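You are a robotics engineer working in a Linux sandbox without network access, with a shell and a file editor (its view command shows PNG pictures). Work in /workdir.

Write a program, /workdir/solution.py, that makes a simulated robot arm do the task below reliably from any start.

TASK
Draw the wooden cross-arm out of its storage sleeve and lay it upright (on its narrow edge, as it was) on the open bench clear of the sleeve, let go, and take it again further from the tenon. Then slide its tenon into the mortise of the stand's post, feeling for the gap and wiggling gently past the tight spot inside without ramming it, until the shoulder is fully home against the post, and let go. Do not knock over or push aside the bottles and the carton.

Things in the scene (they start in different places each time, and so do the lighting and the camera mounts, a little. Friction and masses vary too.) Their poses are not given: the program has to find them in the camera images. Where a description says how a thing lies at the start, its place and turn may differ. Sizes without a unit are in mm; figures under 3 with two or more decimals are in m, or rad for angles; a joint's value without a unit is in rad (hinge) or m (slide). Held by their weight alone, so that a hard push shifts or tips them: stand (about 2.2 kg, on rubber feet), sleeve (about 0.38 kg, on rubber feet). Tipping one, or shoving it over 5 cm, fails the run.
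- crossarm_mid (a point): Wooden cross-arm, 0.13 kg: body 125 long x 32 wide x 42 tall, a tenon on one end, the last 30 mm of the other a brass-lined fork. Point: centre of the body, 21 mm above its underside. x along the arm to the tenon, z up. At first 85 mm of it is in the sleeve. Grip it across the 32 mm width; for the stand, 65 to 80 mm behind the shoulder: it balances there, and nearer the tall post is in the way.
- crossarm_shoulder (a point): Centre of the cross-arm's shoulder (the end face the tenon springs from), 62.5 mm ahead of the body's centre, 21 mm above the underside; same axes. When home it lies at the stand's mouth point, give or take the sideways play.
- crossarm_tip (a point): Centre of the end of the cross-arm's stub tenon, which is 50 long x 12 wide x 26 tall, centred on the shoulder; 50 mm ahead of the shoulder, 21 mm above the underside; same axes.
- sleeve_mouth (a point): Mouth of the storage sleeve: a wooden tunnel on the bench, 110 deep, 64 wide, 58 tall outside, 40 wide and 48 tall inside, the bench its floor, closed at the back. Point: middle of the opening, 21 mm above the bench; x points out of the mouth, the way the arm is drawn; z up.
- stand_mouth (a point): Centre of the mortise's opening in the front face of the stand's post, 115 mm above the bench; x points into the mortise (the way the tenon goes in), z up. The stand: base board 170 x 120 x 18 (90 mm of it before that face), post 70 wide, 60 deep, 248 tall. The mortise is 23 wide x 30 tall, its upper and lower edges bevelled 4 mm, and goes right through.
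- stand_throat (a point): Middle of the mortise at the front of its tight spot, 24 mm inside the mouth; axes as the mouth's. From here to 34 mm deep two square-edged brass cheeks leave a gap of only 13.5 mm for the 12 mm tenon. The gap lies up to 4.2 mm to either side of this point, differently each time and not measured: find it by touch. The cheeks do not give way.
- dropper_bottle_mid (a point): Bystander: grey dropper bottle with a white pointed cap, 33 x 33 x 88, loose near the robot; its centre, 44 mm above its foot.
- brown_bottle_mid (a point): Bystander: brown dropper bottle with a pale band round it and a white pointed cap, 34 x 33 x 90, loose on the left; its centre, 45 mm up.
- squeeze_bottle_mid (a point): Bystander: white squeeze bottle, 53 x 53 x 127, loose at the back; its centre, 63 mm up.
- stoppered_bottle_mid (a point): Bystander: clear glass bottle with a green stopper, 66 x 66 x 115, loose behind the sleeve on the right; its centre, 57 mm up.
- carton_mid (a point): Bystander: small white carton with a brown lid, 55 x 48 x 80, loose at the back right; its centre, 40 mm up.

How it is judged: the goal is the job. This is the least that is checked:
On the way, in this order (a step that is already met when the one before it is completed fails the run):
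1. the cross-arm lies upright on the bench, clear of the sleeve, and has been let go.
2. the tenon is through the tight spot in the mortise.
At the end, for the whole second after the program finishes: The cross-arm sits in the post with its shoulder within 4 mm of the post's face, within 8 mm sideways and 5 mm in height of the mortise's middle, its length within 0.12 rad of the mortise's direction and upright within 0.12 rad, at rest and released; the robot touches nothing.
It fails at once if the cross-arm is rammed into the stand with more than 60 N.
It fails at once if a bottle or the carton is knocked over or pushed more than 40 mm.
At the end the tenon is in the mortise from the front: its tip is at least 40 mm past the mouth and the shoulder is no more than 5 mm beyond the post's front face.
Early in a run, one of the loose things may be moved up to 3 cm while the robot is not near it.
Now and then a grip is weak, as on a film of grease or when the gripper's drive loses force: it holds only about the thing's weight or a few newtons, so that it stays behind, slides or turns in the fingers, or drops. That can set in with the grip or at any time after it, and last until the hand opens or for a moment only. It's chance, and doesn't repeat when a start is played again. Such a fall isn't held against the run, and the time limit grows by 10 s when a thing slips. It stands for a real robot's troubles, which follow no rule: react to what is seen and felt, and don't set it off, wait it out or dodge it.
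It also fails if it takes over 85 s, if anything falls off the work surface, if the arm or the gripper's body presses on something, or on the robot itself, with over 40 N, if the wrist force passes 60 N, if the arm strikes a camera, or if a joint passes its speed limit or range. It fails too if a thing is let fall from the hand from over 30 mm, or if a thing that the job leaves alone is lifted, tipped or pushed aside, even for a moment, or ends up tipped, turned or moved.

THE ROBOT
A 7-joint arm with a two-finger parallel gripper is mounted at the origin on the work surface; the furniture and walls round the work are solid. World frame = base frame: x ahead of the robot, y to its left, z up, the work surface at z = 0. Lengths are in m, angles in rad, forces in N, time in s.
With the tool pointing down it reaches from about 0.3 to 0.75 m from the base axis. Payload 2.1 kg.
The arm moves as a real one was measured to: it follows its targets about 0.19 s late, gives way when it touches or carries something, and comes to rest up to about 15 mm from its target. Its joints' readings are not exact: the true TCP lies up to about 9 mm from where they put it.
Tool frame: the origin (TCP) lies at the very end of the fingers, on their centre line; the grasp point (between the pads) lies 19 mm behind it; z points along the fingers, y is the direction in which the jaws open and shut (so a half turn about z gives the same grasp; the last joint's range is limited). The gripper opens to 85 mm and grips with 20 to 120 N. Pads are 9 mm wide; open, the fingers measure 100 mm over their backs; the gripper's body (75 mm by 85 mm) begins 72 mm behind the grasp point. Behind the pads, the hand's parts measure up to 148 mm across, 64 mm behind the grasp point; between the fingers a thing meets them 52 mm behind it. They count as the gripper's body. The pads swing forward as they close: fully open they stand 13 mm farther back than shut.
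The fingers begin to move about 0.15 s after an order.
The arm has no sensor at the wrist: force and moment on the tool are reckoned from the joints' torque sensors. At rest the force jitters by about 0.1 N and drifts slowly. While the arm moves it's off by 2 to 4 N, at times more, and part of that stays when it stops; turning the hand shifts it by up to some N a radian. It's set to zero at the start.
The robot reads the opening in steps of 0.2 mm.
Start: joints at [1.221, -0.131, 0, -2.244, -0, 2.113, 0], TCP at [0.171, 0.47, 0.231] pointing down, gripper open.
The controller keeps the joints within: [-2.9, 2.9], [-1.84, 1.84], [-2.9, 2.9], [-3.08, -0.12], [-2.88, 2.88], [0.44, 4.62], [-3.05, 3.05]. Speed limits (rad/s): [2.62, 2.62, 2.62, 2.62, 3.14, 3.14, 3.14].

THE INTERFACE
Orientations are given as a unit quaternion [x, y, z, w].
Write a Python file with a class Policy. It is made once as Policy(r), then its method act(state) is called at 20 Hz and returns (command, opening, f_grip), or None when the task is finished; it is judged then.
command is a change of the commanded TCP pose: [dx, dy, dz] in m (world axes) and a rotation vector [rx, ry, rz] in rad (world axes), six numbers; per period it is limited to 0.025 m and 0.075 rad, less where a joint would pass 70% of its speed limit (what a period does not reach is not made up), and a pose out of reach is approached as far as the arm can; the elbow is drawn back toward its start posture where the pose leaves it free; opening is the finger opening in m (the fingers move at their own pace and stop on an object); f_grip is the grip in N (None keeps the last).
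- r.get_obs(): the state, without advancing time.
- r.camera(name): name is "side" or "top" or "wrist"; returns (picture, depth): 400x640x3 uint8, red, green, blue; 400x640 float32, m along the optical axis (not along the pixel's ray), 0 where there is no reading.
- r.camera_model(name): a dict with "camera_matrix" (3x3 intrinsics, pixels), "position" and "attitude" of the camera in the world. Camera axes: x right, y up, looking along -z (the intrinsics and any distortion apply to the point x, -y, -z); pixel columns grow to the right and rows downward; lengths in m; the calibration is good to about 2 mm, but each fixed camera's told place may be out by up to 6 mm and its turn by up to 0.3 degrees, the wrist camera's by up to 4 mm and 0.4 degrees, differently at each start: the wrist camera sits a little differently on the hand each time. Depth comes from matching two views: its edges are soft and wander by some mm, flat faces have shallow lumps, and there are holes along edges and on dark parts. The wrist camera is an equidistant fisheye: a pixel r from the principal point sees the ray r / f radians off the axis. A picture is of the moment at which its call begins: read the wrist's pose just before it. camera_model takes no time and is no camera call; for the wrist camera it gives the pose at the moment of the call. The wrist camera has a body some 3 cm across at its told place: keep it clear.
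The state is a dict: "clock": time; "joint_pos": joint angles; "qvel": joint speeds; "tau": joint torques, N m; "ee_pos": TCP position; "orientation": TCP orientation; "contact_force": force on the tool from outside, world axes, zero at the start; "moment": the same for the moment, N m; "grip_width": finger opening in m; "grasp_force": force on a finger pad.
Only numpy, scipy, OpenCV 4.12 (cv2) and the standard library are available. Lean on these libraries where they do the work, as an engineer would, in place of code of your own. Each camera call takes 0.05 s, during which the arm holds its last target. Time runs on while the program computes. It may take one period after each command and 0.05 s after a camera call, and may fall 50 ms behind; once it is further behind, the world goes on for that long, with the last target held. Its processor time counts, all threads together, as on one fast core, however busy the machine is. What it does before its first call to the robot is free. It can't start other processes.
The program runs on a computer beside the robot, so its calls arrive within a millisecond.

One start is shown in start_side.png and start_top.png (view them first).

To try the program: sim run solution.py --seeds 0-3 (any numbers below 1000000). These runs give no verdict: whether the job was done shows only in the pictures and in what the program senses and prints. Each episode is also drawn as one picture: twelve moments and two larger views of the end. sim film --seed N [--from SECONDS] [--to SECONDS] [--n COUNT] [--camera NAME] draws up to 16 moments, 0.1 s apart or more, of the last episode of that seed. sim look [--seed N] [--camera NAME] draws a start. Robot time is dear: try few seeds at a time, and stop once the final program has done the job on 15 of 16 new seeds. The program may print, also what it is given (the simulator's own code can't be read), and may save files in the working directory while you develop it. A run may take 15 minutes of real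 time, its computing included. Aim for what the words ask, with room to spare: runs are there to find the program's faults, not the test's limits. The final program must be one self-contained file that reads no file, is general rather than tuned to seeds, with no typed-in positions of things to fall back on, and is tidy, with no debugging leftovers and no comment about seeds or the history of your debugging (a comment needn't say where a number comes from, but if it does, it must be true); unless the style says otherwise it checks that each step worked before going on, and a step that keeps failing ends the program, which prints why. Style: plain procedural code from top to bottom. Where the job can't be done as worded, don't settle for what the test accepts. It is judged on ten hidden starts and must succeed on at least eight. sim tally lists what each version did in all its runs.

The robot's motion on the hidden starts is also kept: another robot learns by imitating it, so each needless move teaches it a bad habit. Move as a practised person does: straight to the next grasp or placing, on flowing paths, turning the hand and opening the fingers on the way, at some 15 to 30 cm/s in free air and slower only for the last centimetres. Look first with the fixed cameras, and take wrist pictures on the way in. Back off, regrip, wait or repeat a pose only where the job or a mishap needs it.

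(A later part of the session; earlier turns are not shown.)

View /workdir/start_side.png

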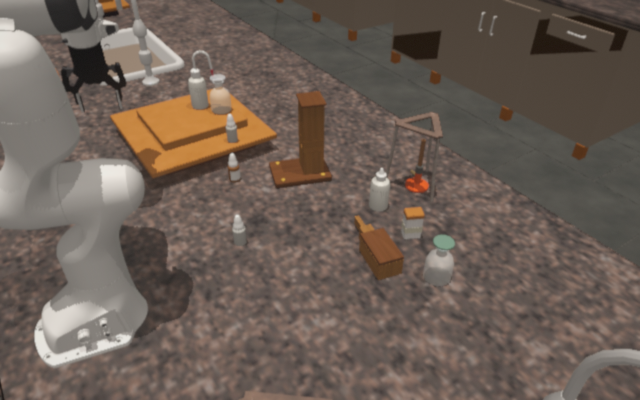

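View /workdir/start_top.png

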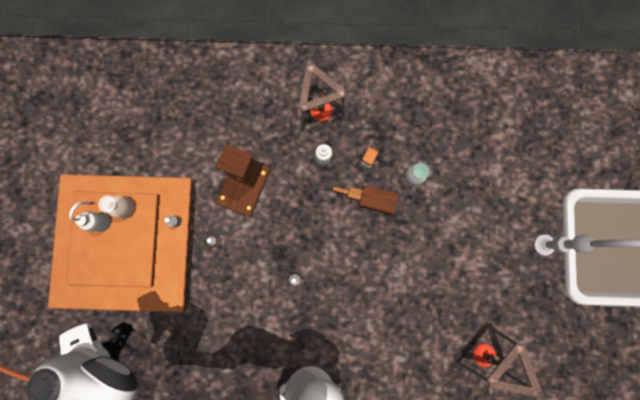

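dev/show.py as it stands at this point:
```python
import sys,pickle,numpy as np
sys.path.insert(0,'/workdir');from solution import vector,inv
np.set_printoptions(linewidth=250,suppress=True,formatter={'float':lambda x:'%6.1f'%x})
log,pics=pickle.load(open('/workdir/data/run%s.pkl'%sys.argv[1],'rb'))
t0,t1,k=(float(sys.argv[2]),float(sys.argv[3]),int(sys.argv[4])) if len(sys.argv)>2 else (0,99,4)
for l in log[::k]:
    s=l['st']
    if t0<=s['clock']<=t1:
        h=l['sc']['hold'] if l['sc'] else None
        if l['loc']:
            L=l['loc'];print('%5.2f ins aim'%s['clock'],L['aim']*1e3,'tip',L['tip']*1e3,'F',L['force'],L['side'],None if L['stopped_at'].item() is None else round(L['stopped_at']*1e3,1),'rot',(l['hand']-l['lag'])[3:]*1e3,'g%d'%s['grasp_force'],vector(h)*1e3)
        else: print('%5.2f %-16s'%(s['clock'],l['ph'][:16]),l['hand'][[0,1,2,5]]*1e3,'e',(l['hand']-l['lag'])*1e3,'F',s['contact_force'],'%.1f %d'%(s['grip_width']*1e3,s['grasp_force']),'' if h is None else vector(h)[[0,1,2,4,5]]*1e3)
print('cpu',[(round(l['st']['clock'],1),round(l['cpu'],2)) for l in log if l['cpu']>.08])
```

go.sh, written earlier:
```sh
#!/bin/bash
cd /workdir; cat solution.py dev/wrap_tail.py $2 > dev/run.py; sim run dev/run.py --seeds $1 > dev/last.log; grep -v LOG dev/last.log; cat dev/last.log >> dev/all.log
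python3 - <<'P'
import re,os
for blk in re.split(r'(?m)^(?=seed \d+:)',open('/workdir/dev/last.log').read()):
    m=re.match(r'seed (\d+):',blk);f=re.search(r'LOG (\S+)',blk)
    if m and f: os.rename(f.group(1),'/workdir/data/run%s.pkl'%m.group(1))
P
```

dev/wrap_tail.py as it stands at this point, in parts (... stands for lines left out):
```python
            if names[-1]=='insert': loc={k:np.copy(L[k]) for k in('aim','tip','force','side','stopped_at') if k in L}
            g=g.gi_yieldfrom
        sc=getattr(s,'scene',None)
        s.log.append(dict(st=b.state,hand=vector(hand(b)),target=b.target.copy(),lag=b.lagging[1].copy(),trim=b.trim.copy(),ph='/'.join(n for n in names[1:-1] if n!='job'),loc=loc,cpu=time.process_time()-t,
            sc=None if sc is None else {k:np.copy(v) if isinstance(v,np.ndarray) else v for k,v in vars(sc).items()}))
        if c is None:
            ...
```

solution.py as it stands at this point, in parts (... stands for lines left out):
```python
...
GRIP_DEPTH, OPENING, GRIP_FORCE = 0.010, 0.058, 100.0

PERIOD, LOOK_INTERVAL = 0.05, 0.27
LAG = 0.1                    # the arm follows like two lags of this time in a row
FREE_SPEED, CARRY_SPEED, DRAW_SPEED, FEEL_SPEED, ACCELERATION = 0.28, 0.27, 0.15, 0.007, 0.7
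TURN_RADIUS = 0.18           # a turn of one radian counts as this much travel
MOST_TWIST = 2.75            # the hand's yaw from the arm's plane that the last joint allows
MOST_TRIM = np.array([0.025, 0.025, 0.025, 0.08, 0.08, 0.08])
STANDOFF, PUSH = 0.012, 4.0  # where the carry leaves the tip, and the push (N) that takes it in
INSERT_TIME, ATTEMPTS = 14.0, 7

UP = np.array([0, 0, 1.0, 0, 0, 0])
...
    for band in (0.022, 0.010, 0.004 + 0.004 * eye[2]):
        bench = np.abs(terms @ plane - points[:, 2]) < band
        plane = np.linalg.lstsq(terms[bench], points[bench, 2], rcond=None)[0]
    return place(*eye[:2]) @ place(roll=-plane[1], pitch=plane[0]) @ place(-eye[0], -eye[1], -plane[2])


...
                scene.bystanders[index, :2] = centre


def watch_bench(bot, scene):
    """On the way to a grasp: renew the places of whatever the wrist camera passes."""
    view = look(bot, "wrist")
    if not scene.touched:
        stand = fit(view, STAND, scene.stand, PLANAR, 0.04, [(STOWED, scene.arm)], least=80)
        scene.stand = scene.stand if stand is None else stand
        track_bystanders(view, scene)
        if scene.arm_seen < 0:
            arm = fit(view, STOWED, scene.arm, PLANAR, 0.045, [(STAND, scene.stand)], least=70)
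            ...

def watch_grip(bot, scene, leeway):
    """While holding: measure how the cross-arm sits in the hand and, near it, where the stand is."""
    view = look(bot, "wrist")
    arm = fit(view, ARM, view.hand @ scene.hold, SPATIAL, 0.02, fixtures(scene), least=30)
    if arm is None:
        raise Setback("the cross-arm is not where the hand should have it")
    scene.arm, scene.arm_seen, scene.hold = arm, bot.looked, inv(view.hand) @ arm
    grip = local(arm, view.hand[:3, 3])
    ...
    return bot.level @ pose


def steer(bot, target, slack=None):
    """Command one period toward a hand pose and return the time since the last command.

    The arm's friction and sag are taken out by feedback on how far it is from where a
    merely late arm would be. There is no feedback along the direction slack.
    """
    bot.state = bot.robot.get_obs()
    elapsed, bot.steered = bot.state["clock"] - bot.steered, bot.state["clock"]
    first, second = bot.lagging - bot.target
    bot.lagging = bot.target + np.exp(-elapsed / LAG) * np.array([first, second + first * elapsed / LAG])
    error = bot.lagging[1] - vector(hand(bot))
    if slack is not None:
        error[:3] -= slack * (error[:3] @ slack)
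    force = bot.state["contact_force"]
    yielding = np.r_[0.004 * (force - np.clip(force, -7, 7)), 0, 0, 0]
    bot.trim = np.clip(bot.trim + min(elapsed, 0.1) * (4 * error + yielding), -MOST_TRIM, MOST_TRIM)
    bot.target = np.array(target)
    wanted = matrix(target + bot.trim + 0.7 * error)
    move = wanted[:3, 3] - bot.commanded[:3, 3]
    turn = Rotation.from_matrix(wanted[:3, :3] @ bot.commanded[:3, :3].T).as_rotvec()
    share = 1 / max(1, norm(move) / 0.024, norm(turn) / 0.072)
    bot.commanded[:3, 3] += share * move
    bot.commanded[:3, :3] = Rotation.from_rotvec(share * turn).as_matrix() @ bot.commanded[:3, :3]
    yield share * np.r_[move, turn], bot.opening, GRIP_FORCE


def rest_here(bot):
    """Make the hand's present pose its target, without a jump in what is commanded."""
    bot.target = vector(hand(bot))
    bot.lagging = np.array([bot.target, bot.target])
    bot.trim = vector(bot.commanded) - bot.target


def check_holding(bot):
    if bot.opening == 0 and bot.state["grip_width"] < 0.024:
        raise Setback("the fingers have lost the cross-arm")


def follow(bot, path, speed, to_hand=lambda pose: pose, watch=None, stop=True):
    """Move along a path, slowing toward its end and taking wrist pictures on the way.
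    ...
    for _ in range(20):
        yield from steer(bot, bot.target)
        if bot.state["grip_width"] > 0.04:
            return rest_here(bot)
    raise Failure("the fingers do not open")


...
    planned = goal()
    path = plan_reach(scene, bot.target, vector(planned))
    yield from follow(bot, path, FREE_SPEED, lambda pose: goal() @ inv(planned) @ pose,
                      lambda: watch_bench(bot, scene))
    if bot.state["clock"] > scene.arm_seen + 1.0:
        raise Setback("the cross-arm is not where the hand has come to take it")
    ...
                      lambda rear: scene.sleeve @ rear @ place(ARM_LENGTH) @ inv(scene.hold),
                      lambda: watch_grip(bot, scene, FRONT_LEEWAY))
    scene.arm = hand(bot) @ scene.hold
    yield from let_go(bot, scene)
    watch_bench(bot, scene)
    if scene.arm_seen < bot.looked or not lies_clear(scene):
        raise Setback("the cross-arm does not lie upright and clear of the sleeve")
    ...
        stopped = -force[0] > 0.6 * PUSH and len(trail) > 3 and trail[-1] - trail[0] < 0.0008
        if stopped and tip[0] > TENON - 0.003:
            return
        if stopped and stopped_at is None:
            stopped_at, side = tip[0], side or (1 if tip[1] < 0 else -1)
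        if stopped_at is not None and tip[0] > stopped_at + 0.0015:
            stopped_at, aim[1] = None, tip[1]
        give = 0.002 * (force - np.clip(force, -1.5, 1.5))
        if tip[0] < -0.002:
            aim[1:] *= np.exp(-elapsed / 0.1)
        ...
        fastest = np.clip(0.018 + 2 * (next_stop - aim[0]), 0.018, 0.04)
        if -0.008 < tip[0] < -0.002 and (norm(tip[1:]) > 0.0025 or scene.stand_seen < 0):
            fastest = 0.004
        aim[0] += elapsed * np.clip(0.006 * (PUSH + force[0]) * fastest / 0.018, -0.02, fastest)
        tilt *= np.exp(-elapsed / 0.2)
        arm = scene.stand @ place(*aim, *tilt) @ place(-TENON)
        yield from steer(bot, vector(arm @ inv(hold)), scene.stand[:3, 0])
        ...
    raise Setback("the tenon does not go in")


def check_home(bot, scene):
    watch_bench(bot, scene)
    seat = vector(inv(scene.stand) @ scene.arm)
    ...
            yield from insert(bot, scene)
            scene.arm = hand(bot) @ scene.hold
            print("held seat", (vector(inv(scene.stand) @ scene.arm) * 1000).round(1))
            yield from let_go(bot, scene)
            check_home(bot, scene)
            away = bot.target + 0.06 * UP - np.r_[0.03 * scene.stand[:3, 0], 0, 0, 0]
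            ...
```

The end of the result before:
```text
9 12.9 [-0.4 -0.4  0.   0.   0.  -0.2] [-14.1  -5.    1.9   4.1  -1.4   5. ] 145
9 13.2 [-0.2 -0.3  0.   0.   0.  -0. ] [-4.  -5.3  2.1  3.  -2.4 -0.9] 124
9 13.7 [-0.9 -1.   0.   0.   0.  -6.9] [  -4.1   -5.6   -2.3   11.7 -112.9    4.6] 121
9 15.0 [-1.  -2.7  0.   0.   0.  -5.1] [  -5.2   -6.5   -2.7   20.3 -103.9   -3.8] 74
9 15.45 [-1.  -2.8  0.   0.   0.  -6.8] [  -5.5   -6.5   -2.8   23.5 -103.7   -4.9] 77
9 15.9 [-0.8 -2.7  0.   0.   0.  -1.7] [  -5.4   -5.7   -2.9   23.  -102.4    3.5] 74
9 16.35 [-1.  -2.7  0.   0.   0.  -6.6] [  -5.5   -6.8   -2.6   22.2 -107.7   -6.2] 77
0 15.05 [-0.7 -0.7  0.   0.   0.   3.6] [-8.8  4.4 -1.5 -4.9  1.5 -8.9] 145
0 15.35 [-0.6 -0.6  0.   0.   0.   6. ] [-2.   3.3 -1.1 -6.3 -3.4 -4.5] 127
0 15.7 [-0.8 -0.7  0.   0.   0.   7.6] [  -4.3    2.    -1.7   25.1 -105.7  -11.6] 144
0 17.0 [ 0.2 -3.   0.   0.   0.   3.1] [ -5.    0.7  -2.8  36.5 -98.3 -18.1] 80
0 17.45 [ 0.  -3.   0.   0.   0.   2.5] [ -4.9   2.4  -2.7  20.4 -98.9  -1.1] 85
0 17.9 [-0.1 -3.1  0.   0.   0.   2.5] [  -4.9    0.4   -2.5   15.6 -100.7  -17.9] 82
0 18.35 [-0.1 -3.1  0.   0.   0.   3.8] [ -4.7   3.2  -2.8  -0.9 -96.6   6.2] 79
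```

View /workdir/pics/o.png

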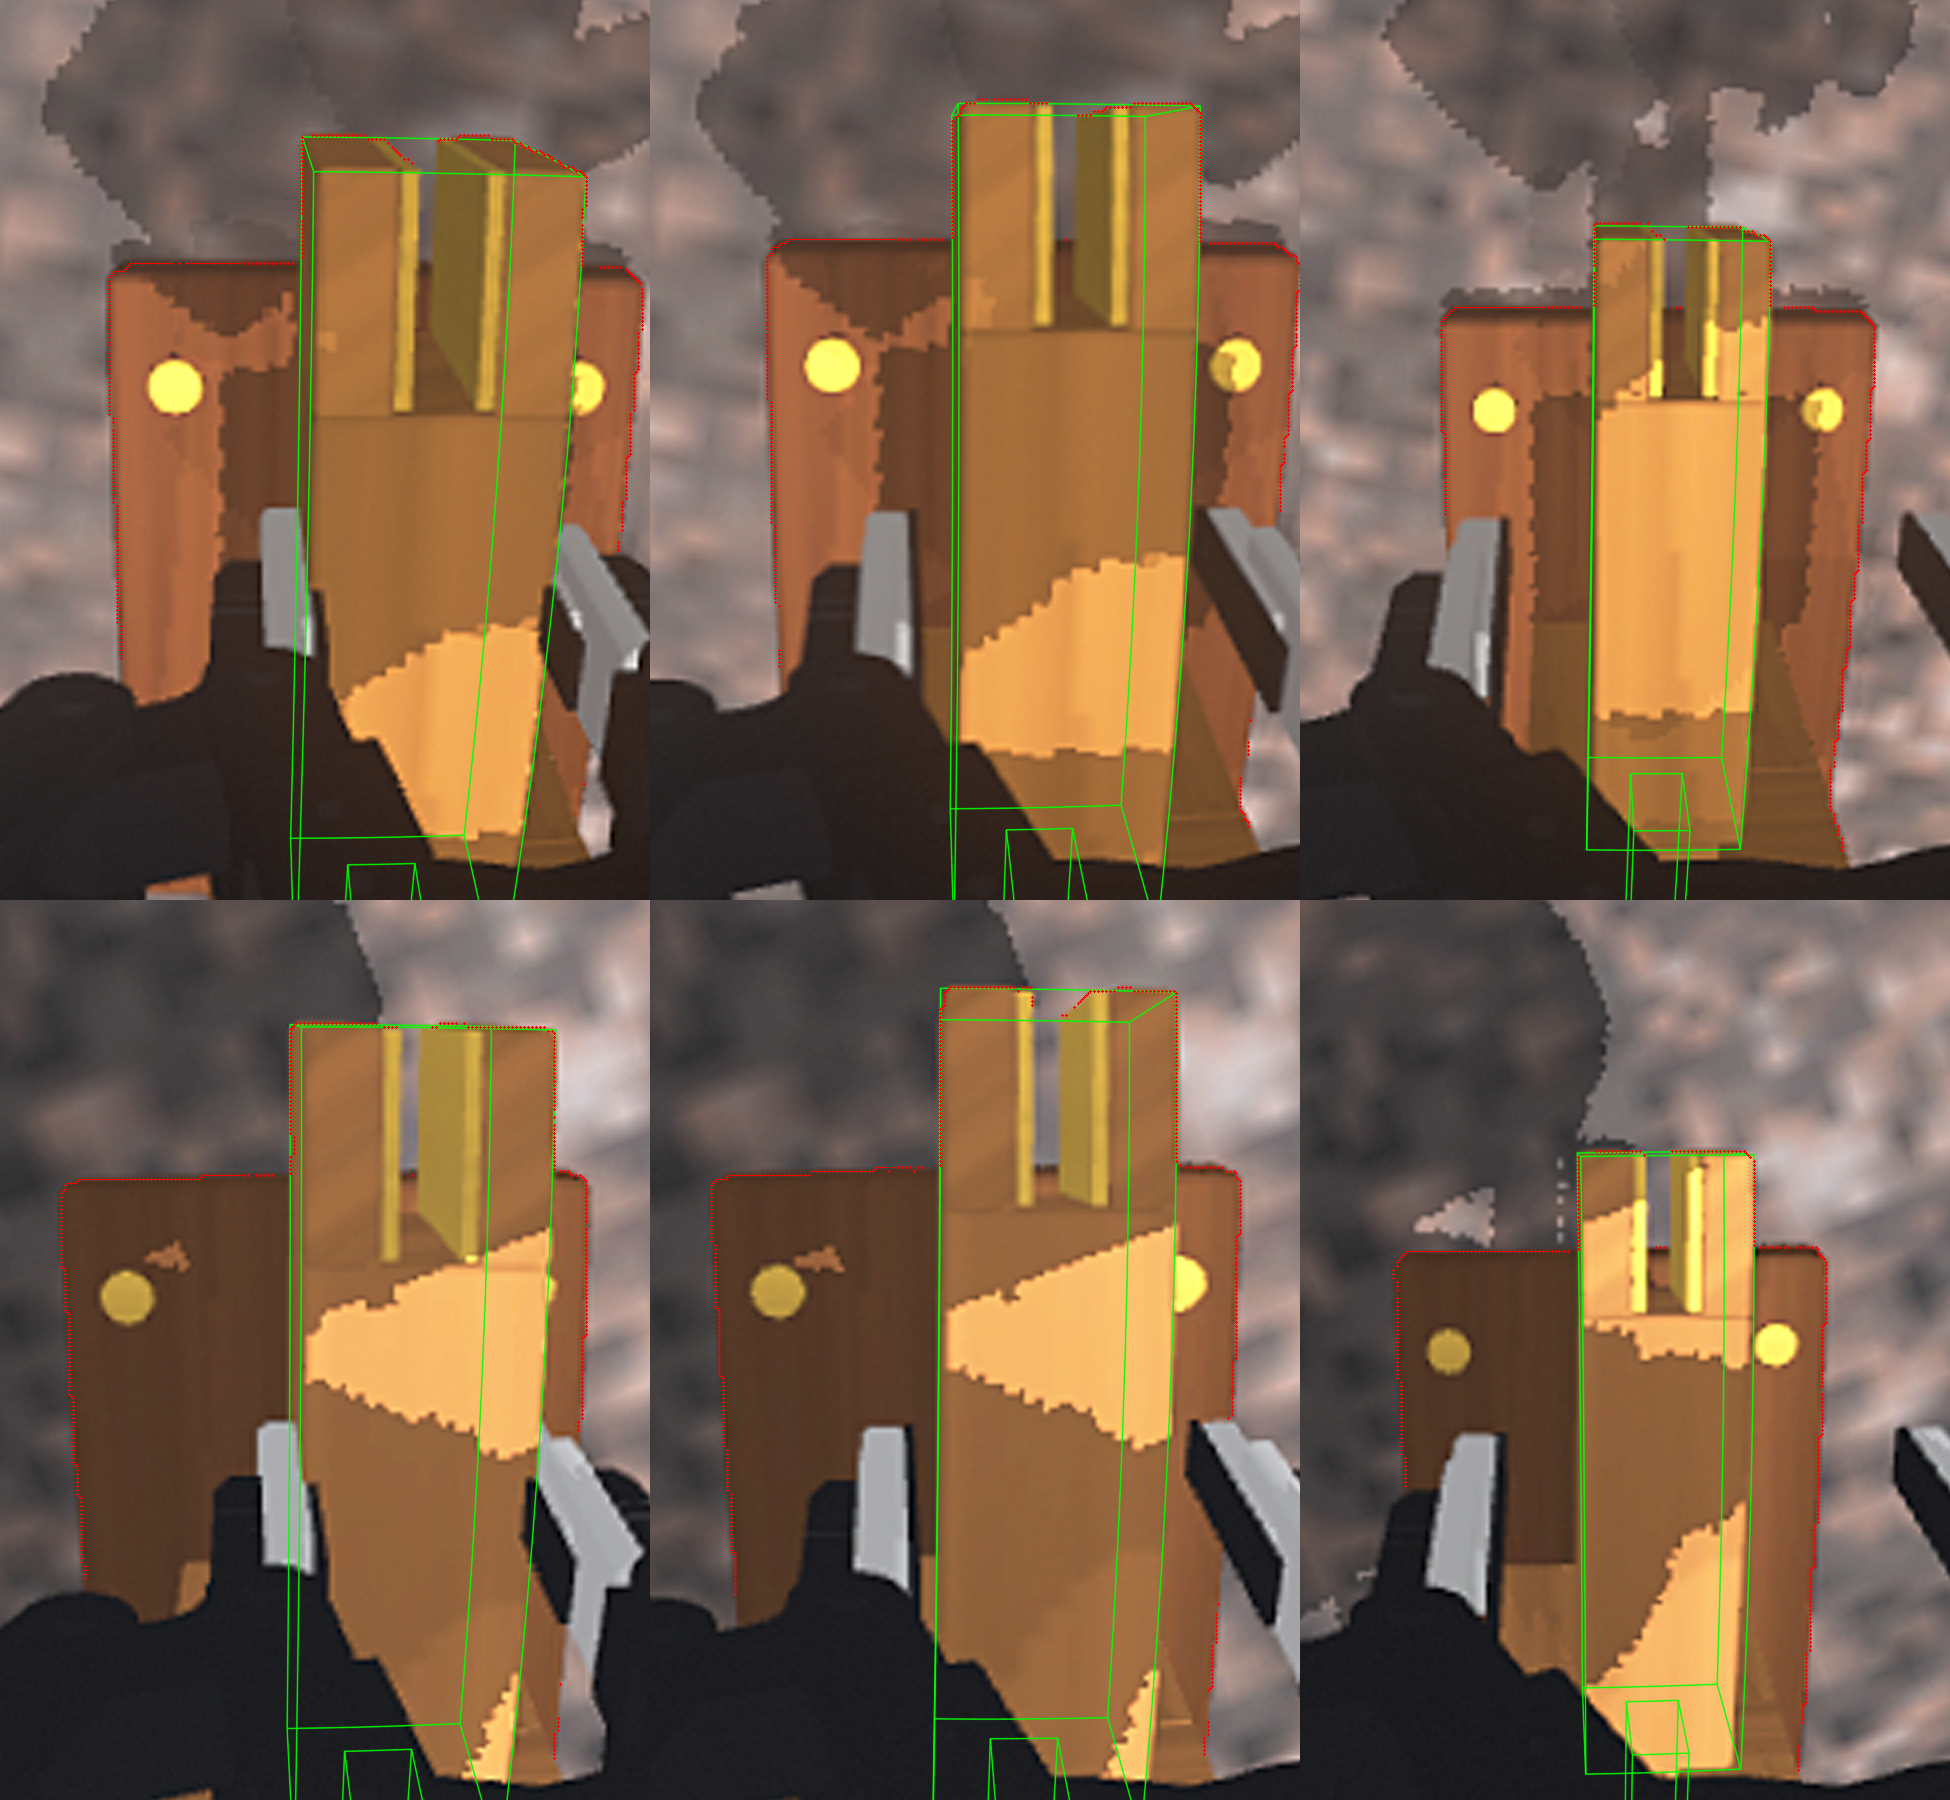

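```bash
cd /workdir; python3 - <<'E'
a=open('solution.py').read()
def rep(x,y):
    global a
    assert a.count(x)==1,(a.count(x),x);a=a.replace(x,y)
def between(x,y,new):
    global a
    i=a.index(x);j=a.index(y,i);a=a[:i]+new+a[j:]
rep("return place(*eye[:2]) @ place(roll=-plane[1], pitch=plane[0]) @ place(-eye[0], -eye[1], -plane[2])",
    "return place(*(eye - [0, 0, plane[2]]), roll=-plane[1], pitch=plane[0]) @ place(*-eye)")
rep('LAG = 0.1                    # the arm follows like two lags of this time in a row','LAGS = np.linspace(0.16, 0.32, 9)  # the arm is at about the mean of its targets of this long ago')
between('def steer(','def check_holding','''def steer(bot, target, slack=None):
    """Command one period toward a hand pose.

    The arm's friction and sag are trimmed out by slow feedback on how far it is from where
    a merely late arm would be. There is no feedback along the direction slack.
    """
    bot.state = bot.robot.get_obs()
    now = bot.state["clock"]
    elapsed, bot.steered = min(now - bot.steered, 2 * PERIOD), now
    times, targets = map(np.array, zip(*bot.past))
    earlier = targets[np.searchsorted(times, now - LAGS) - 1]
    bot.expected = earlier.mean(0)
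    error = bot.expected - vector(hand(bot))
    if slack is not None:
        error[:3] -= slack * (error[:3] @ slack)
    gain = 2.2 / (1 + norm(earlier[0, :3] - earlier[-1, :3]) / 0.025)
    force = bot.state["contact_force"]
    yielding = np.r_[0.002 * (force - np.clip(force, -7, 7)), 0, 0, 0]
    bot.trim = np.clip(bot.trim + elapsed * (gain * error + yielding), -MOST_TRIM, MOST_TRIM)
    bot.target = np.array(target)
    bot.past = bot.past[-10:] + [(now, bot.target)]
    wanted = matrix(target + bot.trim + 0.15 * error)
    move = wanted[:3, 3] - bot.commanded[:3, 3]
    turn = Rotation.from_matrix(wanted[:3, :3] @ bot.commanded[:3, :3].T).as_rotvec()
    share = 1 / max(1, norm(move) / 0.0249, norm(turn) / 0.074)
    bot.commanded[:3, 3] += share * move
    bot.commanded[:3, :3] = Rotation.from_rotvec(share * turn).as_matrix() @ bot.commanded[:3, :3]
    yield share * np.r_[move, turn], bot.opening, GRIP_FORCE


def rest_here(bot):
    """Make the hand's present pose its target, without a jump in what is commanded."""
    bot.target = vector(hand(bot))
    bot.past = [(-np.inf, bot.target)]
    bot.trim = vector(bot.commanded) - bot.target


''')
rep("            return rest_here(bot)\n","            return\n")
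rep("        aim[0] += elapsed * np.clip(0.006 * (PUSH + force[0]) * fastest / 0.018, -0.02, fastest)\n",
    "        aim[0] += elapsed * np.interp(-force[0], [1.2, 2.5, PUSH, 12], [fastest, 0.003, 0, -0.012])\n")
rep("give = 0.002 * (force","give = 0.0012 * (force")
rep("            return\n        if stopped and stopped_at is None:","            scene.hold = hold\n            return\n        if stopped and stopped_at is None:")
rep('''def check_home(''','''def ease_down(bot, scene):
    """Still pressing the shoulder home, lower the tail until the tenon bears the weight."""
    seated = vector(inv(scene.stand) @ matrix(bot.target) @ scene.hold)
    hanging = seated + [-ARM_AXIS * HANG, 0, 0, 0, 0, 0]
    hanging[2], hanging[4] = -0.002, -HANG
    for share in np.r_[np.linspace(0, 1, 8)[1:], 1, 1]:
        arm = scene.stand @ matrix(seated + share * (hanging - seated))
        yield from steer(bot, vector(arm @ inv(scene.hold)), scene.stand[:3, 0])


def check_home(''')
rep("INSERT_TIME, ATTEMPTS","HANG = 0.08                  # the tilt that the tenon's play in the mortise allows\nINSERT_TIME, ATTEMPTS")
rep('''            yield from let_go(bot, scene)
            check_home''','''            yield from ease_down(bot, scene)
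            scene.arm = hand(bot) @ scene.hold
            check_home(bot, scene)
            yield from let_go(bot, scene)
            rest_here(bot)
            check_home''')
rep('''    watch_bench(bot, scene)
    seat = vector(inv(scene.stand) @ scene.arm)''','''    view = look(bot, "wrist")
    scene.arm = fit(view, ARM, scene.arm, SPATIAL, 0.02, fixtures(scene))
    stand = fit(view, STAND, scene.stand, PLANAR, 0.01, [(ARM, scene.arm)], trust=(0.01, 0.004))
    print("  stand", (vector(inv(scene.stand)@stand) * 1000).round(1), end=" ")
    seat = vector(inv(scene.stand) @ scene.arm)''')
open('solution.py','w').write(a)
E
sed -i 's/b.lagging\[1\].copy()/getattr(b,"expected",b.target).copy()/' dev/wrap_tail.py; sed -i 's/range(3)/range(1)/' dev/extra.py; cd dev; ./go.sh 9,14,0 dev/extra.py; python3 show.py 14 0 99 2
```

```text
seed 9: ran (20.99 s, 1.69 s of it while the program computed)
  peaks (forces smoothed over 0.04 s; joint_speed as a share of its limit): {'wrist_N': 11.47, 'joint_speed': 0.46}
  printed:
    held seat [-1.9 -5.3 -0.1  1.4 -6.1 -3.1]
      stand [-0.6  0.1  0.   0.   0.   4.3] seat [ -2.1  -5.5  -1.4   1.2 -32.2  -5.1]
      stand [-0.6 -0.2  0.   0.   0.  -0.2] seat [  -3.8   -5.7   -2.4   13.6 -101.5    0.6]
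      stand [-1.1 -1.4  0.   0.   0.  -0.2] seat [  -4.3   -4.9   -2.1   12.  -104.3    7.6]
    done after 17.5 s
      stand [-1.2 -1.3  0.   0.   0.  -0.1] seat [  -4.3   -4.9   -2.5    4.  -100.3    7.3]
seed 14: ran (18.72 s, 1.57 s of it while the program computed)
  peaks (forces smoothed over 0.04 s; joint_speed as a share of its limit): {'wrist_N': 10.26, 'joint_speed': 0.34}
  printed:
    held seat [-2.1  2.1 -0.8 -1.5  4.5 -1.8]
      stand [-1.   0.2  0.   0.   0.   0. ] seat [ -2.3   1.5  -1.4  -1.5 -19.9  -7.8]
      stand [-1.3  0.2  0.   0.   0.  -0.7] seat [ -4.4   1.7  -1.9  13.5 -96.6  -8.6]
      stand [-0.6 -0.4  0.   0.   0.  -0.5] seat [ -4.1   2.9  -1.8   2.9 -97.    3.2]
    done after 15.3 s
      stand [-0.9 -0.6  0.   0.   0.  -2.7] seat [ -4.2   0.6  -1.7   5.8 -97.7 -17.3]
seed 0: ran (19.16 s, 1.66 s of it while the program computed)
  peaks (forces smoothed over 0.04 s; joint_speed as a share of its limit): {'wrist_N': 9.86, 'joint_speed': 0.55}
  printed:
    held seat [-2.1  4.7 -0.8 -1.9 -7.2 -6.1]
      stand [-1.   1.   0.   0.   0.  12.1] seat [ -2.3   4.2  -1.3 -10.6 -27.9   2.3]
      stand [-1.   0.7  0.   0.   0.   8. ] seat [ -4.4   4.7  -2.6   8.4 -94.4  13.7]
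      stand [-0.5 -0.4  0.   0.   0.  11.8] seat [  -4.2    4.4   -2.     8.7 -100.6   10.2]
    done after 15.7 s
      stand [-1.2 -0.5  0.   0.   0.  14.5] seat [  -4.3    7.1   -2.     9.2 -101.5   35.4]
seed 0 drawn, picture: /workdir/pics/film_26_0.png
seed 9 drawn, picture: /workdir/pics/film_26_9.png
seed 14 drawn, picture: /workdir/pics/film_26_14.png
3 run
 0.05 take/follow      [ 171.3  469.5  230.7 1221.0] e [  -0.0    0.0    0.0   -0.0   -0.0    0.0] F [   0.0    0.0    0.0] 85.4 0 
 0.15 take/follow      [ 171.3  469.5  230.7 1221.0] e [  -0.0   -0.0   -0.0   -0.0   -0.0    0.0] F [   0.1    0.1   -0.1] 85.4 0 
 0.25 take/follow      [ 171.7  468.9  230.2 1219.7] e [   0.1   -0.1   -0.4    0.2    1.0   -1.5] F [  -0.5    0.2    0.1] 79.5 0 
 0.40 take/follow      [ 175.5  461.7  227.9 1218.6] e [  -2.3    1.7   -2.1   16.8   12.4   -6.7] F [   0.0    0.8   -0.5] 58.5 0 
 0.50 take/follow      [ 185.2  450.5  225.2 1222.8] e [  -0.3    1.6   -4.1   17.5   19.0   -7.5] F [  -0.9    2.7   -0.3] 58.1 0 
 0.65 take/follow      [ 212.7  417.2  223.0 1235.1] e [   6.1   -0.7   -4.1   15.0   25.7   -9.0] F [  -0.6    2.1   -1.6] 58.1 0 
 0.75 take/follow      [ 230.7  392.3  223.2 1239.3] e [   6.9   -0.3   -2.2   17.4   24.8  -16.3] F [   0.4    0.2   -1.4] 58.1 0 
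 0.85 take/follow      [ 246.4  368.0  223.4 1251.1] e [   9.4   -5.4   -0.6   16.9   21.4  -13.1] F [  -0.7    0.0   -1.1] 58.1 0 
 1.00 take/follow      [ 269.3  330.4  223.2 1268.0] e [   6.1   -4.6    1.8   16.4   13.6  -13.5] F [   1.7   -0.9   -1.4] 58.1 0 
 1.10 take/follow      [ 281.3  309.1  221.7 1278.3] e [   4.2   -5.4    1.7   16.9    9.3  -12.4] F [   0.4    1.5   -0.1] 58.1 0 
 1.25 take/follow      [ 304.4  273.7  218.4 1298.5] e [   3.7   -6.3    1.4   13.9    4.4   -7.7] F [  -1.4    0.9    0.2] 58.1 0 
 1.35 take/follow      [ 318.9  251.2  215.4 1305.8] e [  -0.2   -2.0    1.1   15.7    0.9  -12.5] F [  -0.2    1.2   -0.3] 58.1 0 
 1.45 take/follow      [ 333.3  229.6  212.3 1319.7] e [   2.0   -5.8    0.2   14.0   -1.1   -6.6] F [  -0.6    0.9   -0.3] 58.1 0 
 1.60 take/follow      [ 357.0  193.9  208.4 1336.5] e [  -1.2   -2.0    1.7   12.1   -8.9   -7.6] F [   1.0   -0.4   -0.8] 58.1 0 
 1.70 take/follow      [ 369.4  173.0  206.1 1345.7] e [  -1.9   -3.8    2.4   11.5  -14.8   -7.0] F [   0.1    1.2   -0.2] 58.1 0 
 1.85 take/follow      [ 390.3  139.1  200.2 1365.3] e [  -5.2   -2.2    2.8    6.7  -27.0   -3.2] F [  -0.4    0.1   -1.6] 58.1 0 
 1.95 take/follow      [ 402.9  116.8  194.6 1372.5] e [  -9.0   -0.4    1.8    6.4  -29.9   -6.9] F [  -0.9    0.3   -1.5] 58.1 0 
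 2.05 take/follow      [ 416.8   94.9  189.6 1380.4] e [  -8.2   -2.4    0.7    2.7  -29.0   -4.7] F [  -1.2    1.9    1.0] 58.1 0 
 2.20 take/follow      [ 442.6   53.5  182.3 1390.7] e [  -9.0    0.4    2.3   -6.4  -21.0    3.3] F [  -0.0   -0.5   -0.7] 58.1 0 
 2.30 take/follow      [ 456.4   30.5  177.0 1394.1] e [  -7.8   -2.4    1.6   -6.2  -17.7    1.8] F [  -1.0    0.6   -0.1] 58.1 0 
 2.45 take/follow      [ 480.1   -2.6  168.8 1403.6] e [  -8.6    1.6    3.1   -6.6  -24.8    2.8] F [  -1.2    1.6   -1.1] 58.1 0 
 2.55 take/follow      [ 494.6  -24.8  162.2 1408.4] e [  -9.0    2.2    3.1   -5.7  -21.3    0.4] F [   0.2   -0.6   -1.1] 58.1 0 
 2.65 take/follow      [ 508.9  -44.2  155.3 1418.7] e [  -6.9    1.7    2.0   -5.6  -22.5    3.3] F [  -0.4    0.9   -0.5] 58.1 0 
 2.80 take/follow      [ 532.8  -80.0  143.1 1432.5] e [  -7.0    2.8    3.4   -8.9  -18.6   -0.3] F [   0.2   -1.3   -0.1] 58.1 0 
 2.90 take/follow      [ 545.5 -101.5  133.1 1439.1] e [  -6.8    0.7    2.0   -7.3  -11.4   -2.7] F [  -0.9    2.3   -0.9] 58.1 0 
 3.05 take/follow      [ 564.4 -126.5  108.0 1449.1] e [  -5.9    3.4   -0.5  -10.8   -8.1   -2.7] F [  -0.1   -0.8    0.1] 58.1 0 
 3.15 take/follow      [ 568.9 -133.9   82.1 1452.2] e [  -7.5    5.4   -0.8   -3.2   -0.9   -2.4] F [   0.6   -0.5   -0.6] 58.1 0 
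 3.25 take/follow      [ 570.2 -134.4   55.8 1455.7] e [  -6.5    5.2   -6.3    4.5    4.3    1.3] F [   0.5    1.1   -0.9] 58.1 0 
 3.40 take/follow      [ 570.6 -133.2   24.9 1460.1] e [  -6.1    5.8   -9.2   14.4   11.3    5.4] F [   0.2    1.6   -1.5] 58.1 0 
 3.50 take/follow      [ 571.5 -133.1   15.4 1461.4] e [  -5.1    5.8   -9.6   15.6   12.4    6.6] F [   0.2    0.5   -0.8] 58.1 0 
 3.65 take/follow      [ 574.6 -134.2   11.2 1460.5] e [  -2.4    4.6   -4.7    9.5    5.9    3.3] F [  -0.5    0.9   -0.4] 58.1 0 
 3.75 take/follow      [ 576.4 -135.4   11.3 1457.8] e [  -0.7    3.3   -0.7    5.3    0.1   -0.8] F [  -0.4    0.2   -0.9] 58.1 0 
 3.85 take             [ 577.9 -136.5   11.4 1455.1] e [   0.7    2.2    0.4    2.1   -4.4   -3.9] F [  -0.5    0.4   -0.5] 58.1 0 
 4.00 take             [ 579.2 -136.4   10.7 1454.4] e [   2.0    2.2   -0.3   -1.1  -10.0   -5.0] F [  -0.5    0.8   -0.1] 58.1 0 
 4.10 take             [ 579.3 -136.5   10.0 1457.8] e [   2.1    2.1   -1.0   -1.4  -10.4   -1.6] F [  -0.6    0.9   -0.1] 44.5 0 
 4.20 take             [ 579.5 -137.0    9.8 1464.5] e [   2.3    1.6   -1.2   -1.8   -8.5    4.9] F [  -3.6    1.8    3.3] 30.2 58 
 4.35 draw_out/follow  [ 579.7 -137.5   10.2 1472.3] e [   2.4    1.1   -0.8   -1.5   -6.9   12.8] F [  -0.0    1.7    2.8] 29.2 99 [  14.2    2.0   10.8   11.3   -0.7]
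 4.45 draw_out/follow  [ 580.1 -136.8   10.1 1472.4] e [   2.8    1.9   -0.9   -1.8   -6.7   12.9] F [  -0.2   -0.9    1.9] 29.2 99 [  14.2    2.0   10.8   11.3   -0.7]
 4.60 draw_out/follow  [ 583.7 -124.9   10.3 1458.8] e [   3.1    1.1   -1.3   -1.4   -5.5    0.1] F [  -0.5   -0.5    1.3] 29.2 99 [  14.0    2.0   10.8   22.9    0.1]
 4.70 draw_out/follow  [ 587.8 -112.3   11.2 1441.5] e [   2.7   -0.5   -1.6   -1.1   -3.2   -1.6] F [  -0.6   -0.5    0.1] 29.2 99 [  14.0    2.0   10.8   22.9    0.1]
 4.80 draw_out/follow  [ 593.0 -100.9   13.0 1404.6] e [   3.4    0.1   -1.3   -4.0    1.6  -11.1] F [  -1.2    0.5   -0.9] 29.2 99 [  14.0    2.0   10.8   22.9    0.1]
 4.95 draw_out/follow  [ 602.3  -85.8   16.1 1326.3] e [   1.0   -0.9   -2.3  -10.4   16.6   -2.5] F [  -0.8    1.0   -1.1] 29.2 99 [  14.2    1.9   10.9   12.0   -4.4]
 5.05 draw_out/follow  [ 608.7  -80.0   19.2 1271.0] e [   0.4   -0.8   -1.8  -14.8   18.6   -0.8] F [  -1.0    0.8   -1.7] 29.2 99 [  14.2    1.9   10.9   12.0   -4.4]
 5.20 draw_out/follow  [ 620.6  -72.7   25.8 1173.8] e [   1.1   -1.3    0.3  -20.4   12.5   -2.0] F [   0.6   -0.1   -2.4] 29.2 99 [  14.3    1.9   10.9    8.7   -5.0]
 5.30 draw_out/follow  [ 626.9  -67.6   29.4 1129.6] e [  -0.2   -3.4    0.6  -20.5   16.8   17.7] F [   0.5    0.3   -2.5] 29.2 99 [  14.3    1.9   10.9    8.7   -5.0]
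 5.40 draw_out/follow  [ 630.1  -60.8   31.1 1074.9] e [  -1.0   -4.5    0.2  -13.1   18.4    3.4] F [   0.3   -1.2   -3.2] 29.2 99 [  14.3    1.9   10.9    8.7   -5.0]
 5.55 draw_out/follow  [ 631.5  -49.4   31.0  981.8] e [  -1.7   -3.9   -1.3    5.7   10.6   -3.1] F [   0.4   -1.0   -3.2] 29.2 99 [  14.3    1.9   10.9    9.4   -4.4]
 5.65 draw_out/follow  [ 632.7  -44.6   31.4  923.5] e [  -1.1   -1.9   -1.5   13.4    9.0    0.9] F [  -0.3    0.1   -4.0] 29.2 99 [  14.3    1.9   10.9    9.4   -4.4]
 5.80 draw_out/follow  [ 636.8  -38.7   32.2  812.8] e [   2.7    1.6   -0.9   17.6    2.6  -11.1] F [   0.5   -0.5   -2.4] 29.2 99 [  14.2    1.9   10.8    8.2   -4.4]
 5.90 draw_out/follow  [ 636.5  -35.5   31.7  753.6] e [   2.6    3.4    0.0   20.5   -1.7    8.4] F [   0.2    0.1   -2.4] 29.2 99 [  14.2    1.9   10.8    8.2   -4.4]
 6.00 draw_out/follow  [ 634.5  -35.6   29.2  701.0] e [   0.9    2.6    0.6   13.7    4.6    3.0] F [   0.3   -1.2   -0.8] 29.2 99 [  14.2    1.9   10.8    8.2   -4.4]
 6.15 draw_out/follow  [ 630.8  -33.0   20.9  660.3] e [  -2.1    4.0    2.5   -0.5  -17.2   20.9] F [   0.2    0.4   -1.7] 29.2 99 [  14.4    1.9   10.8   10.5   -4.3]
 6.25 draw_out/follow  [ 630.0  -31.1   15.5  649.4] e [  -2.7    5.7    1.1   -3.6  -21.3   16.9] F [   0.3    1.5   -0.4] 29.2 99 [  14.4    1.9   10.8   10.5   -4.3]
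 6.40 draw_out/follow  [ 631.1  -32.5   12.5  637.9] e [  -1.3    4.2    2.1   -3.2  -21.4    8.0] F [  -0.8    0.9   -0.2] 29.2 99 [  14.2    2.0   10.8   13.6   -4.7]
 6.50 draw_out/follow  [ 632.7  -34.1   12.4  634.2] e [   0.3    2.5    2.3   -5.5  -17.1    4.3] F [  -0.5    0.5   -1.5] 29.2 99 [  14.2    2.0   10.8   13.6   -4.7]
 6.60 draw_out/let_go  [ 633.4  -35.5   11.7  632.4] e [   1.1    1.1    1.6   -7.7  -12.0    2.6] F [  -0.7    0.8   -0.9] 29.2 99 
 6.70 draw_out/let_go  [ 633.6  -37.0   11.2  631.2] e [   1.1   -0.4    1.1   -8.7   -5.6    1.1] F [  -0.4    1.6   -0.7] 29.2 99 
 6.80 draw_out/let_go  [ 633.4  -38.7   10.8  630.5] e [   0.9   -2.0    0.7   -9.5   -0.4    0.3] F [  -0.5    1.2   -0.5] 35.1 0 
 6.95 take/follow      [ 633.8  -39.7   11.0  630.2] e [   1.2   -3.0    1.0   -8.9    1.3   -0.0] F [  -0.9    1.0   -0.5] 57.0 0 
 7.05 take/follow      [ 633.5  -40.6   10.7  630.0] e [   0.9   -4.0    0.7   -7.8    2.0   -0.2] F [  -0.7    1.4   -0.9] 58.1 0 
 7.20 take/follow      [ 626.7  -49.2    7.0  623.3] e [   4.0   -5.4   -3.3   -5.1    9.6   -6.3] F [   0.2    0.2   -0.2] 58.1 0 
 7.30 take/follow      [ 617.3  -57.7    3.8  614.1] e [   6.8   -5.1   -6.7   -0.4   17.0  -14.7] F [   0.4    0.4   -0.4] 58.1 0 
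 7.40 take/follow      [ 607.0  -65.1    2.8  608.7] e [   6.0   -5.6   -8.0    5.5   22.9  -19.4] F [  -0.3    0.3   -0.8] 58.1 0 
 7.55 take/follow      [ 594.6  -71.8    6.0  607.8] e [   4.6   -4.3   -5.0   10.9   23.1  -19.3] F [  -0.9    0.4   -1.4] 58.1 0 
 7.65 take/follow      [ 590.2  -72.8    9.0  609.3] e [   4.1   -2.5   -2.2   11.3   17.9  -17.4] F [  -1.0    0.2   -1.7] 58.1 0 
 7.80 take/follow      [ 587.2  -71.0   12.0  614.2] e [   2.5    0.5    0.9    8.9   10.7  -12.2] F [  -1.0    0.1   -1.7] 58.1 0 
 7.95 take             [ 585.3  -69.4   12.2  618.9] e [   0.8    2.3    1.1    7.2    8.5   -7.3] F [  -0.4    0.3   -1.0] 58.1 0 
 8.05 take             [ 584.7  -69.3   11.6  621.6] e [   0.0    2.4    0.5    5.8    6.5   -4.5] F [  -0.1    0.5   -1.4] 52.0 0 
 8.15 take             [ 584.6  -69.8   11.0  623.1] e [  -0.1    1.8   -0.2    3.7    3.9   -2.9] F [   0.3    0.7   -0.7] 37.1 0 
 8.30 carry/follow     [ 585.0  -70.8   12.4  624.8] e [   0.3    0.8    1.2    1.5    1.1   -1.2] F [  -0.3    0.7   -1.9] 29.0 99 [  72.5    1.6    9.6   -2.0   -5.3]
 8.40 carry/follow     [ 584.0  -71.1   11.7  626.1] e [  -0.7    0.5    0.5    2.4    1.5    0.1] F [  -0.8    0.8   -1.7] 29.0 99 [  72.5    1.6    9.6   -2.0   -5.3]
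 8.50 carry/follow     [ 584.4  -71.7   13.6  629.1] e [  -0.2   -0.1    0.4   -0.2    0.5    3.4] F [  -0.9    1.1   -2.5] 29.0 99 [  72.5    1.6    9.6   -2.0   -5.3]
 8.65 carry/follow     [ 586.6  -72.0   26.8  631.0] e [   4.6   -1.5   -5.6  -10.4   -8.6   10.6] F [  -0.7    0.7   -2.3] 29.0 99 [  72.4    1.6    9.6   -0.3   -5.1]
 8.75 carry/follow     [ 584.2  -70.7   42.6  619.5] e [   6.3   -2.0   -4.6  -11.3  -12.0    7.7] F [   0.7    0.4   -3.4] 29.0 99 [  72.4    1.6    9.6   -0.3   -5.1]
 8.90 carry/follow     [ 568.7  -64.2   79.2  576.5] e [   9.5   -3.1   -2.0   -6.5   -9.4    3.1] F [   0.3    0.4   -2.9] 29.0 99 [  72.4    1.6    9.8   -2.3   -5.2]
 9.00 carry/follow     [ 554.2  -57.3  104.7  548.5] e [  11.1   -2.8    2.0   -4.3  -11.2    8.2] F [   0.8    0.2   -2.0] 29.0 99 [  72.4    1.6    9.8   -2.3   -5.2]
 9.10 carry/follow     [ 535.6  -48.7  125.8  508.7] e [   6.8   -0.2    7.8   -0.8   -9.2   -1.6] F [   0.9   -0.2   -1.5] 29.0 99 [  72.4    1.6    9.8   -2.3   -5.2]
 9.25 carry/follow     [ 503.0  -29.2  149.9  440.6] e [   4.7    3.6    6.4    3.7   -6.3    0.1] F [  -0.6    0.5   -0.5] 29.0 99 [  72.3    1.6    9.7   -0.3   -4.4]
 9.35 carry/follow     [ 483.9  -15.1  157.3  393.7] e [   2.5    6.2    4.7    5.2   -8.0   -2.2] F [  -1.1   -0.2   -0.3] 29.0 99 [  72.3    1.6    9.7   -0.3   -4.4]
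 9.50 carry/follow     [ 455.8   12.1  150.3  311.7] e [  -4.7    8.1    2.3    8.5    9.2    1.1] F [  -2.5    1.2   -0.2] 29.0 99 [  72.5    1.5    9.9   -4.0   -5.9]
 9.60 carry/follow     [ 448.9   26.5  139.6  285.6] e [  -7.9    4.9    4.6    6.5   13.5   25.3] F [  -2.7    2.7   -1.8] 29.0 99 [  72.5    1.5    9.9   -4.0   -5.9]
 9.70 carry/follow     [ 451.7   32.3  130.2  272.3] e [ -11.7    3.5    5.6    4.2   11.2   27.3] F [  -2.1    1.6   -0.9] 29.0 99 [  72.5    1.5    9.9   -4.0   -5.9]
 9.85 carry/follow     [ 463.5   33.1  117.4  259.2] e [ -15.8    0.4    3.2    3.9    8.6   14.5] F [  -0.6    0.5   -2.7] 29.0 99 [  72.5    1.5   10.2   -6.0   -5.3]
 9.95 carry/follow     [ 471.5   33.7  111.6  254.9] e [ -14.9   -0.7    1.4    3.9   10.3   10.1] F [  -1.3    1.0   -2.9] 29.0 99 [  72.5    1.5   10.2   -6.0   -5.3]
10.10 carry/follow     [ 481.7   34.0  106.8  250.8] e [  -9.4   -1.6   -0.5    3.9   10.6    6.2] F [  -0.1    1.4   -2.3] 29.0 99 [  72.4    1.6    9.8   -2.4   -4.3]
10.20 ins aim [  -7.9   -0.0   -0.1] tip [ -23.3    0.0   -1.0] F [   0.0   -0.1    0.0] 0 None rot [   3.4    8.8    4.5] g99 [  72.4    1.6    9.8   12.8   -2.4   -4.3]
10.30 ins aim [  -3.9   -0.0   -0.0] tip [ -19.1   -1.1   -0.8] F [   0.0   -0.1    0.0] 0 None rot [   2.4    7.1    2.7] g99 [  72.4    1.6    9.8   12.8   -2.4   -4.3]
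10.45 ins aim [   2.0   -0.0   -0.0] tip [ -13.9   -1.7    0.4] F [  -0.2   -0.2   -0.1] 0 None rot [   1.4    4.8    1.2] g99 [  72.3    1.5    9.8   12.0   -3.8   -5.7]
10.55 ins aim [   6.0   -0.0   -0.0] tip [ -10.6   -1.4    1.2] F [  -0.3   -0.2    0.3] 0 None rot [   1.0    2.7    1.3] g99 [  72.3    1.5    9.8   12.0   -3.8   -5.7]
10.70 ins aim [  12.0   -0.0   -0.0] tip [  -6.1   -1.1    1.7] F [  -0.0    0.1    0.1] 0 None rot [  -0.2   -2.1    0.8] g99 [  72.3    1.3    9.9   11.7   -4.1   -7.6]
10.80 ins aim [  15.9   -0.0   -0.0] tip [   0.0   -0.9    1.6] F [  -0.3    0.8   -0.3] 0 None rot [  -0.7   -3.9    0.5] g99 [  72.3    1.3    9.9   11.7   -4.1   -7.6]
10.90 ins aim [  19.1   -0.0   -0.0] tip [   4.1   -0.9    1.2] F [   0.4    1.0    0.2] 0 None rot [  -0.9   -5.2    0.4] g99 [  72.3    1.3    9.9   11.7   -4.1   -7.6]
11.05 ins aim [  23.0    0.0   -0.0] tip [  10.6   -1.0    0.7] F [   0.8    1.6   -0.3] 0 None rot [  -1.3   -7.9    0.6] g99 [  72.4    1.6    9.6   11.7    0.1   -4.8]
11.15 ins aim [  24.9    0.0   -0.0] tip [  14.4   -1.1    0.3] F [  -0.1    1.0   -0.6] 0 None rot [  -1.6   -9.4    0.8] g99 [  72.4    1.6    9.6   11.7    0.1   -4.8]
11.30 ins aim [  27.6    0.0   -0.0] tip [  18.1   -1.1    0.2] F [   0.3    0.7   -0.6] 0 None rot [  -1.6  -12.2    0.7] g99 [  72.4    1.5    9.8   12.0   -2.8   -5.6]
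11.40 ins aim [  29.3    0.0   -0.0] tip [  22.1   -1.0   -0.2] F [  -1.4    0.9   -0.7] 0 None rot [  -1.6  -11.8    0.6] g99 [  72.4    1.5    9.8   12.0   -2.8   -5.6]
11.50 ins aim [  29.6    0.4   -0.0] tip [  22.1   -1.0   -0.9] F [  -2.8    0.8    1.1] 1 22.1 rot [  -1.1   -6.9    0.2] g99 [  72.4    1.5    9.8   12.0   -2.8   -5.6]
11.65 ins aim [  30.1    1.4   -0.0] tip [  22.1   -1.0   -0.7] F [  -2.3    0.4   -0.2] 1 22.1 rot [  -0.4   -0.6   -0.6] g99 [  72.4    1.7    9.7   14.1   -3.3   -3.9]
11.75 ins aim [  30.4    2.1   -0.0] tip [  22.1   -0.9   -1.0] F [  -2.9    0.0    0.5] 1 22.1 rot [  -0.1    1.4   -1.6] g99 [  72.4    1.7    9.7   14.1   -3.3   -3.9]
11.90 ins aim [  30.7    3.2   -0.0] tip [  22.1   -0.8   -0.9] F [  -2.9   -0.4    0.1] 1 22.1 rot [   0.2    2.3   -3.9] g99 [  72.3    1.7    9.8   14.2   -2.5   -3.6]
12.00 ins aim [  30.9    3.9   -0.0] tip [  22.1   -0.7   -0.9] F [  -3.1   -0.7    0.1] 1 22.1 rot [   0.1    2.4   -5.1] g99 [  72.3    1.7    9.8   14.2   -2.5   -3.6]
12.10 ins aim [  31.0    4.6   -0.0] tip [  22.2   -0.4   -0.9] F [  -3.3   -0.8    0.1] 1 22.1 rot [  -0.1    2.5   -5.6] g99 [  72.3    1.7    9.8   14.2   -2.5   -3.6]
12.25 ins aim [  32.1    5.6   -0.0] tip [  22.8    1.3   -0.6] F [  -0.1    0.3   -1.6] 1 22.1 rot [  -0.4    1.9   -4.1] g99 [  72.3    1.6    9.8   10.6   -4.2   -5.0]
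12.35 ins aim [  33.9    2.5   -0.0] tip [  25.2    2.5    0.7] F [   0.2   -1.9   -0.9] 1 None rot [  -1.2   -1.1   -5.0] g99 [  72.3    1.6    9.8   10.6   -4.2   -5.0]
12.50 ins aim [  38.8    2.5   -0.0] tip [  27.3    2.1    1.4] F [   0.3   -1.1   -0.5] 1 None rot [  -2.0   -4.3   -5.7] g99 [  72.3    1.3    9.9   11.5   -3.5   -7.2]
12.60 ins aim [  42.6    2.5   -0.0] tip [  30.4    2.0    1.5] F [   0.6   -0.8   -0.7] 1 None rot [  -2.2   -5.4   -5.3] g99 [  72.3    1.3    9.9   11.5   -3.5   -7.2]
12.70 ins aim [  45.7    2.5   -0.0] tip [  33.5    2.0    1.6] F [   0.6   -0.7   -0.3] 1 None rot [  -2.5   -7.4   -4.6] g99 [  72.3    1.3    9.9   11.5   -3.5   -7.2]
12.85 ins aim [  49.4    2.5   -0.0] tip [  39.7    2.0    1.4] F [   0.4    0.1    0.5] 1 None rot [  -2.9   -9.8   -3.4] g99 [  72.4    1.3    9.5   10.8   -0.5   -7.5]
12.95 ins aim [  51.3    2.5   -0.0] tip [  43.0    2.0    0.8] F [  -0.2    0.7    0.5] 1 None rot [  -3.0   -9.0   -2.7] g99 [  72.4    1.3    9.5   10.8   -0.5   -7.5]
13.10 ins aim [  54.0    2.5   -0.0] tip [  45.9    2.1    0.2] F [   0.2    0.6    0.2] 1 None rot [  -2.4   -5.7   -1.9] g99 [  72.3    0.7    9.9   11.6   -3.7  -12.2]
13.20 ins aim [  55.2    2.5    0.0] tip [  47.8    2.0   -0.9] F [  -2.3    0.9    2.1] 1 None rot [  -1.9    0.0   -1.8] g99 [  72.3    0.7    9.9   11.6   -3.7  -12.2]
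13.30 ease_down        [ 555.3   53.7  105.0  242.5] e [  -4.6   -1.4   -0.4   -1.5    4.5   -1.9] F [  -3.5    0.3   -1.1] 29.0 99 [  72.3    1.5    9.8   -3.8   -5.7]
13.40 ease_down        [ 555.3   53.6  105.0  242.5] e [  -6.1   -1.8   -0.4   -1.3    6.8   -1.9] F [  -5.0    0.1   -0.1] 29.0 99 [  72.3    1.5    9.8   -3.8   -5.7]
13.50 ease_down        [ 555.2   53.6  105.0  242.5] e [  -7.3   -2.1   -0.2   -1.2    9.4   -1.9] F [  -4.6    0.2    0.1] 29.0 99 [  72.3    1.5    9.8   -3.8   -5.7]
13.60 ease_down        [ 555.3   53.7  104.3  242.6] e [  -7.3   -2.0    0.5   -1.4   21.7   -1.8] F [  -8.7   -1.6    6.2] 29.0 100 [  72.3    1.5    9.8   -3.8   -5.7]
13.70 ease_down        [ 555.3   53.9  103.6  242.9] e [  -7.0   -1.8    2.0   -2.4   31.9   -1.5] F [  -7.7   -2.3    5.3] 29.0 100 [  72.3    1.5    9.8   -3.8   -5.7]
13.85 let_go           [ 555.0   54.0  101.2  243.2] e [  -7.1   -1.7    2.8   -5.1   35.1   -1.2] F [  -6.9   -1.9    4.8] 29.0 100 
13.95 let_go           [ 555.0   54.0  100.3  243.3] e [  -7.0   -1.6    2.6   -6.1   30.9   -1.1] F [  -8.0   -1.8    5.3] 29.0 100 
14.10 follow           [ 561.2   55.6   99.9  245.4] e [   2.6    0.5    0.1   -2.1   -9.7    0.9] F [   0.1    1.6   -0.7] 50.0 0 
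14.20 follow           [ 564.0   56.3  100.1  246.2] e [   5.4    1.2    0.3   -3.1  -19.4    1.7] F [  -0.0    1.7   -1.3] 57.9 0 
14.30 follow           [ 564.6   56.4  101.4  246.2] e [   6.3    1.3   -1.4   -3.4  -21.8    1.7] F [   0.0    1.8   -1.8] 58.1 0 
14.40 follow           [ 566.0   56.4  107.5  246.2] e [   9.3    1.8   -5.2   -4.5  -28.6    1.7] F [   1.2    1.5   -2.9] 58.1 0 
14.50 follow           [ 564.3   55.9  119.4  246.2] e [  12.3    2.4   -7.7   -4.9  -29.0    1.7] F [   0.5    1.8   -2.4] 58.1 0 
14.60 follow           [ 559.9   55.0  134.0  246.3] e [  14.9    3.2   -6.3   -4.9  -28.2    1.8] F [   0.1    1.0   -1.6] 58.1 0 
14.70 follow           [ 553.5   54.1  146.9  246.5] e [  14.7    3.8   -2.2   -4.8  -27.7    2.0] F [   0.0    0.1    0.7] 58.1 0 
14.80 follow           [ 546.4   53.1  155.5  246.8] e [  12.4    4.0    0.6   -4.5  -26.2    2.3] F [  -0.4    0.2   -0.9] 58.1 0 
14.90 follow           [ 540.1   52.2  159.6  247.0] e [   9.2    3.8    1.3   -4.1  -23.5    2.5] F [  -0.0    0.4   -0.3] 58.1 0 
15.00 follow           [ 535.7   51.4  160.0  246.9] e [   6.1    3.3    0.4   -3.5  -19.8    2.4] F [  -0.3    0.1    0.0] 58.1 0 
15.10 follow           [ 533.1   50.7  158.6  246.6] e [   3.7    2.7   -1.2   -2.8  -15.2    2.2] F [   0.1   -0.4   -0.2] 58.1 0 
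15.20 follow           [ 531.4   50.0  157.3  246.2] e [   2.0    1.9   -2.5   -2.1  -10.7    1.7] F [  -0.2   -0.3   -0.4] 58.1 0 
15.30 follow           [ 530.5   49.3  156.9  245.8] e [   1.1    1.3   -2.9   -1.6   -7.4    1.3] F [   0.3   -0.1   -0.1] 58.1 0 
15.45                  [ 529.3   49.4  157.0  245.3] e [  -0.1    1.4   -2.8   -1.1   -4.5    0.8] F [   0.1   -0.1   -0.1] 58.1 0 
15.55                  [ 528.9   49.1  156.9  245.1] e [  -0.5    1.1   -2.9   -0.8   -3.2    0.7] F [   0.3   -0.2    0.0] 58.1 0 
15.65                  [ 528.6   48.8  157.1  245.0] e [  -0.9    0.8   -2.7   -0.6   -2.1    0.5] F [   0.2   -0.2   -0.1] 58.1 0 
15.75                  [ 528.3   48.5  157.5  244.9] e [  -1.2    0.5   -2.2   -0.4   -1.5    0.4] F [   0.1   -0.5   -0.1] 58.1 0 
cpu [(0.1, 0.08)]
```

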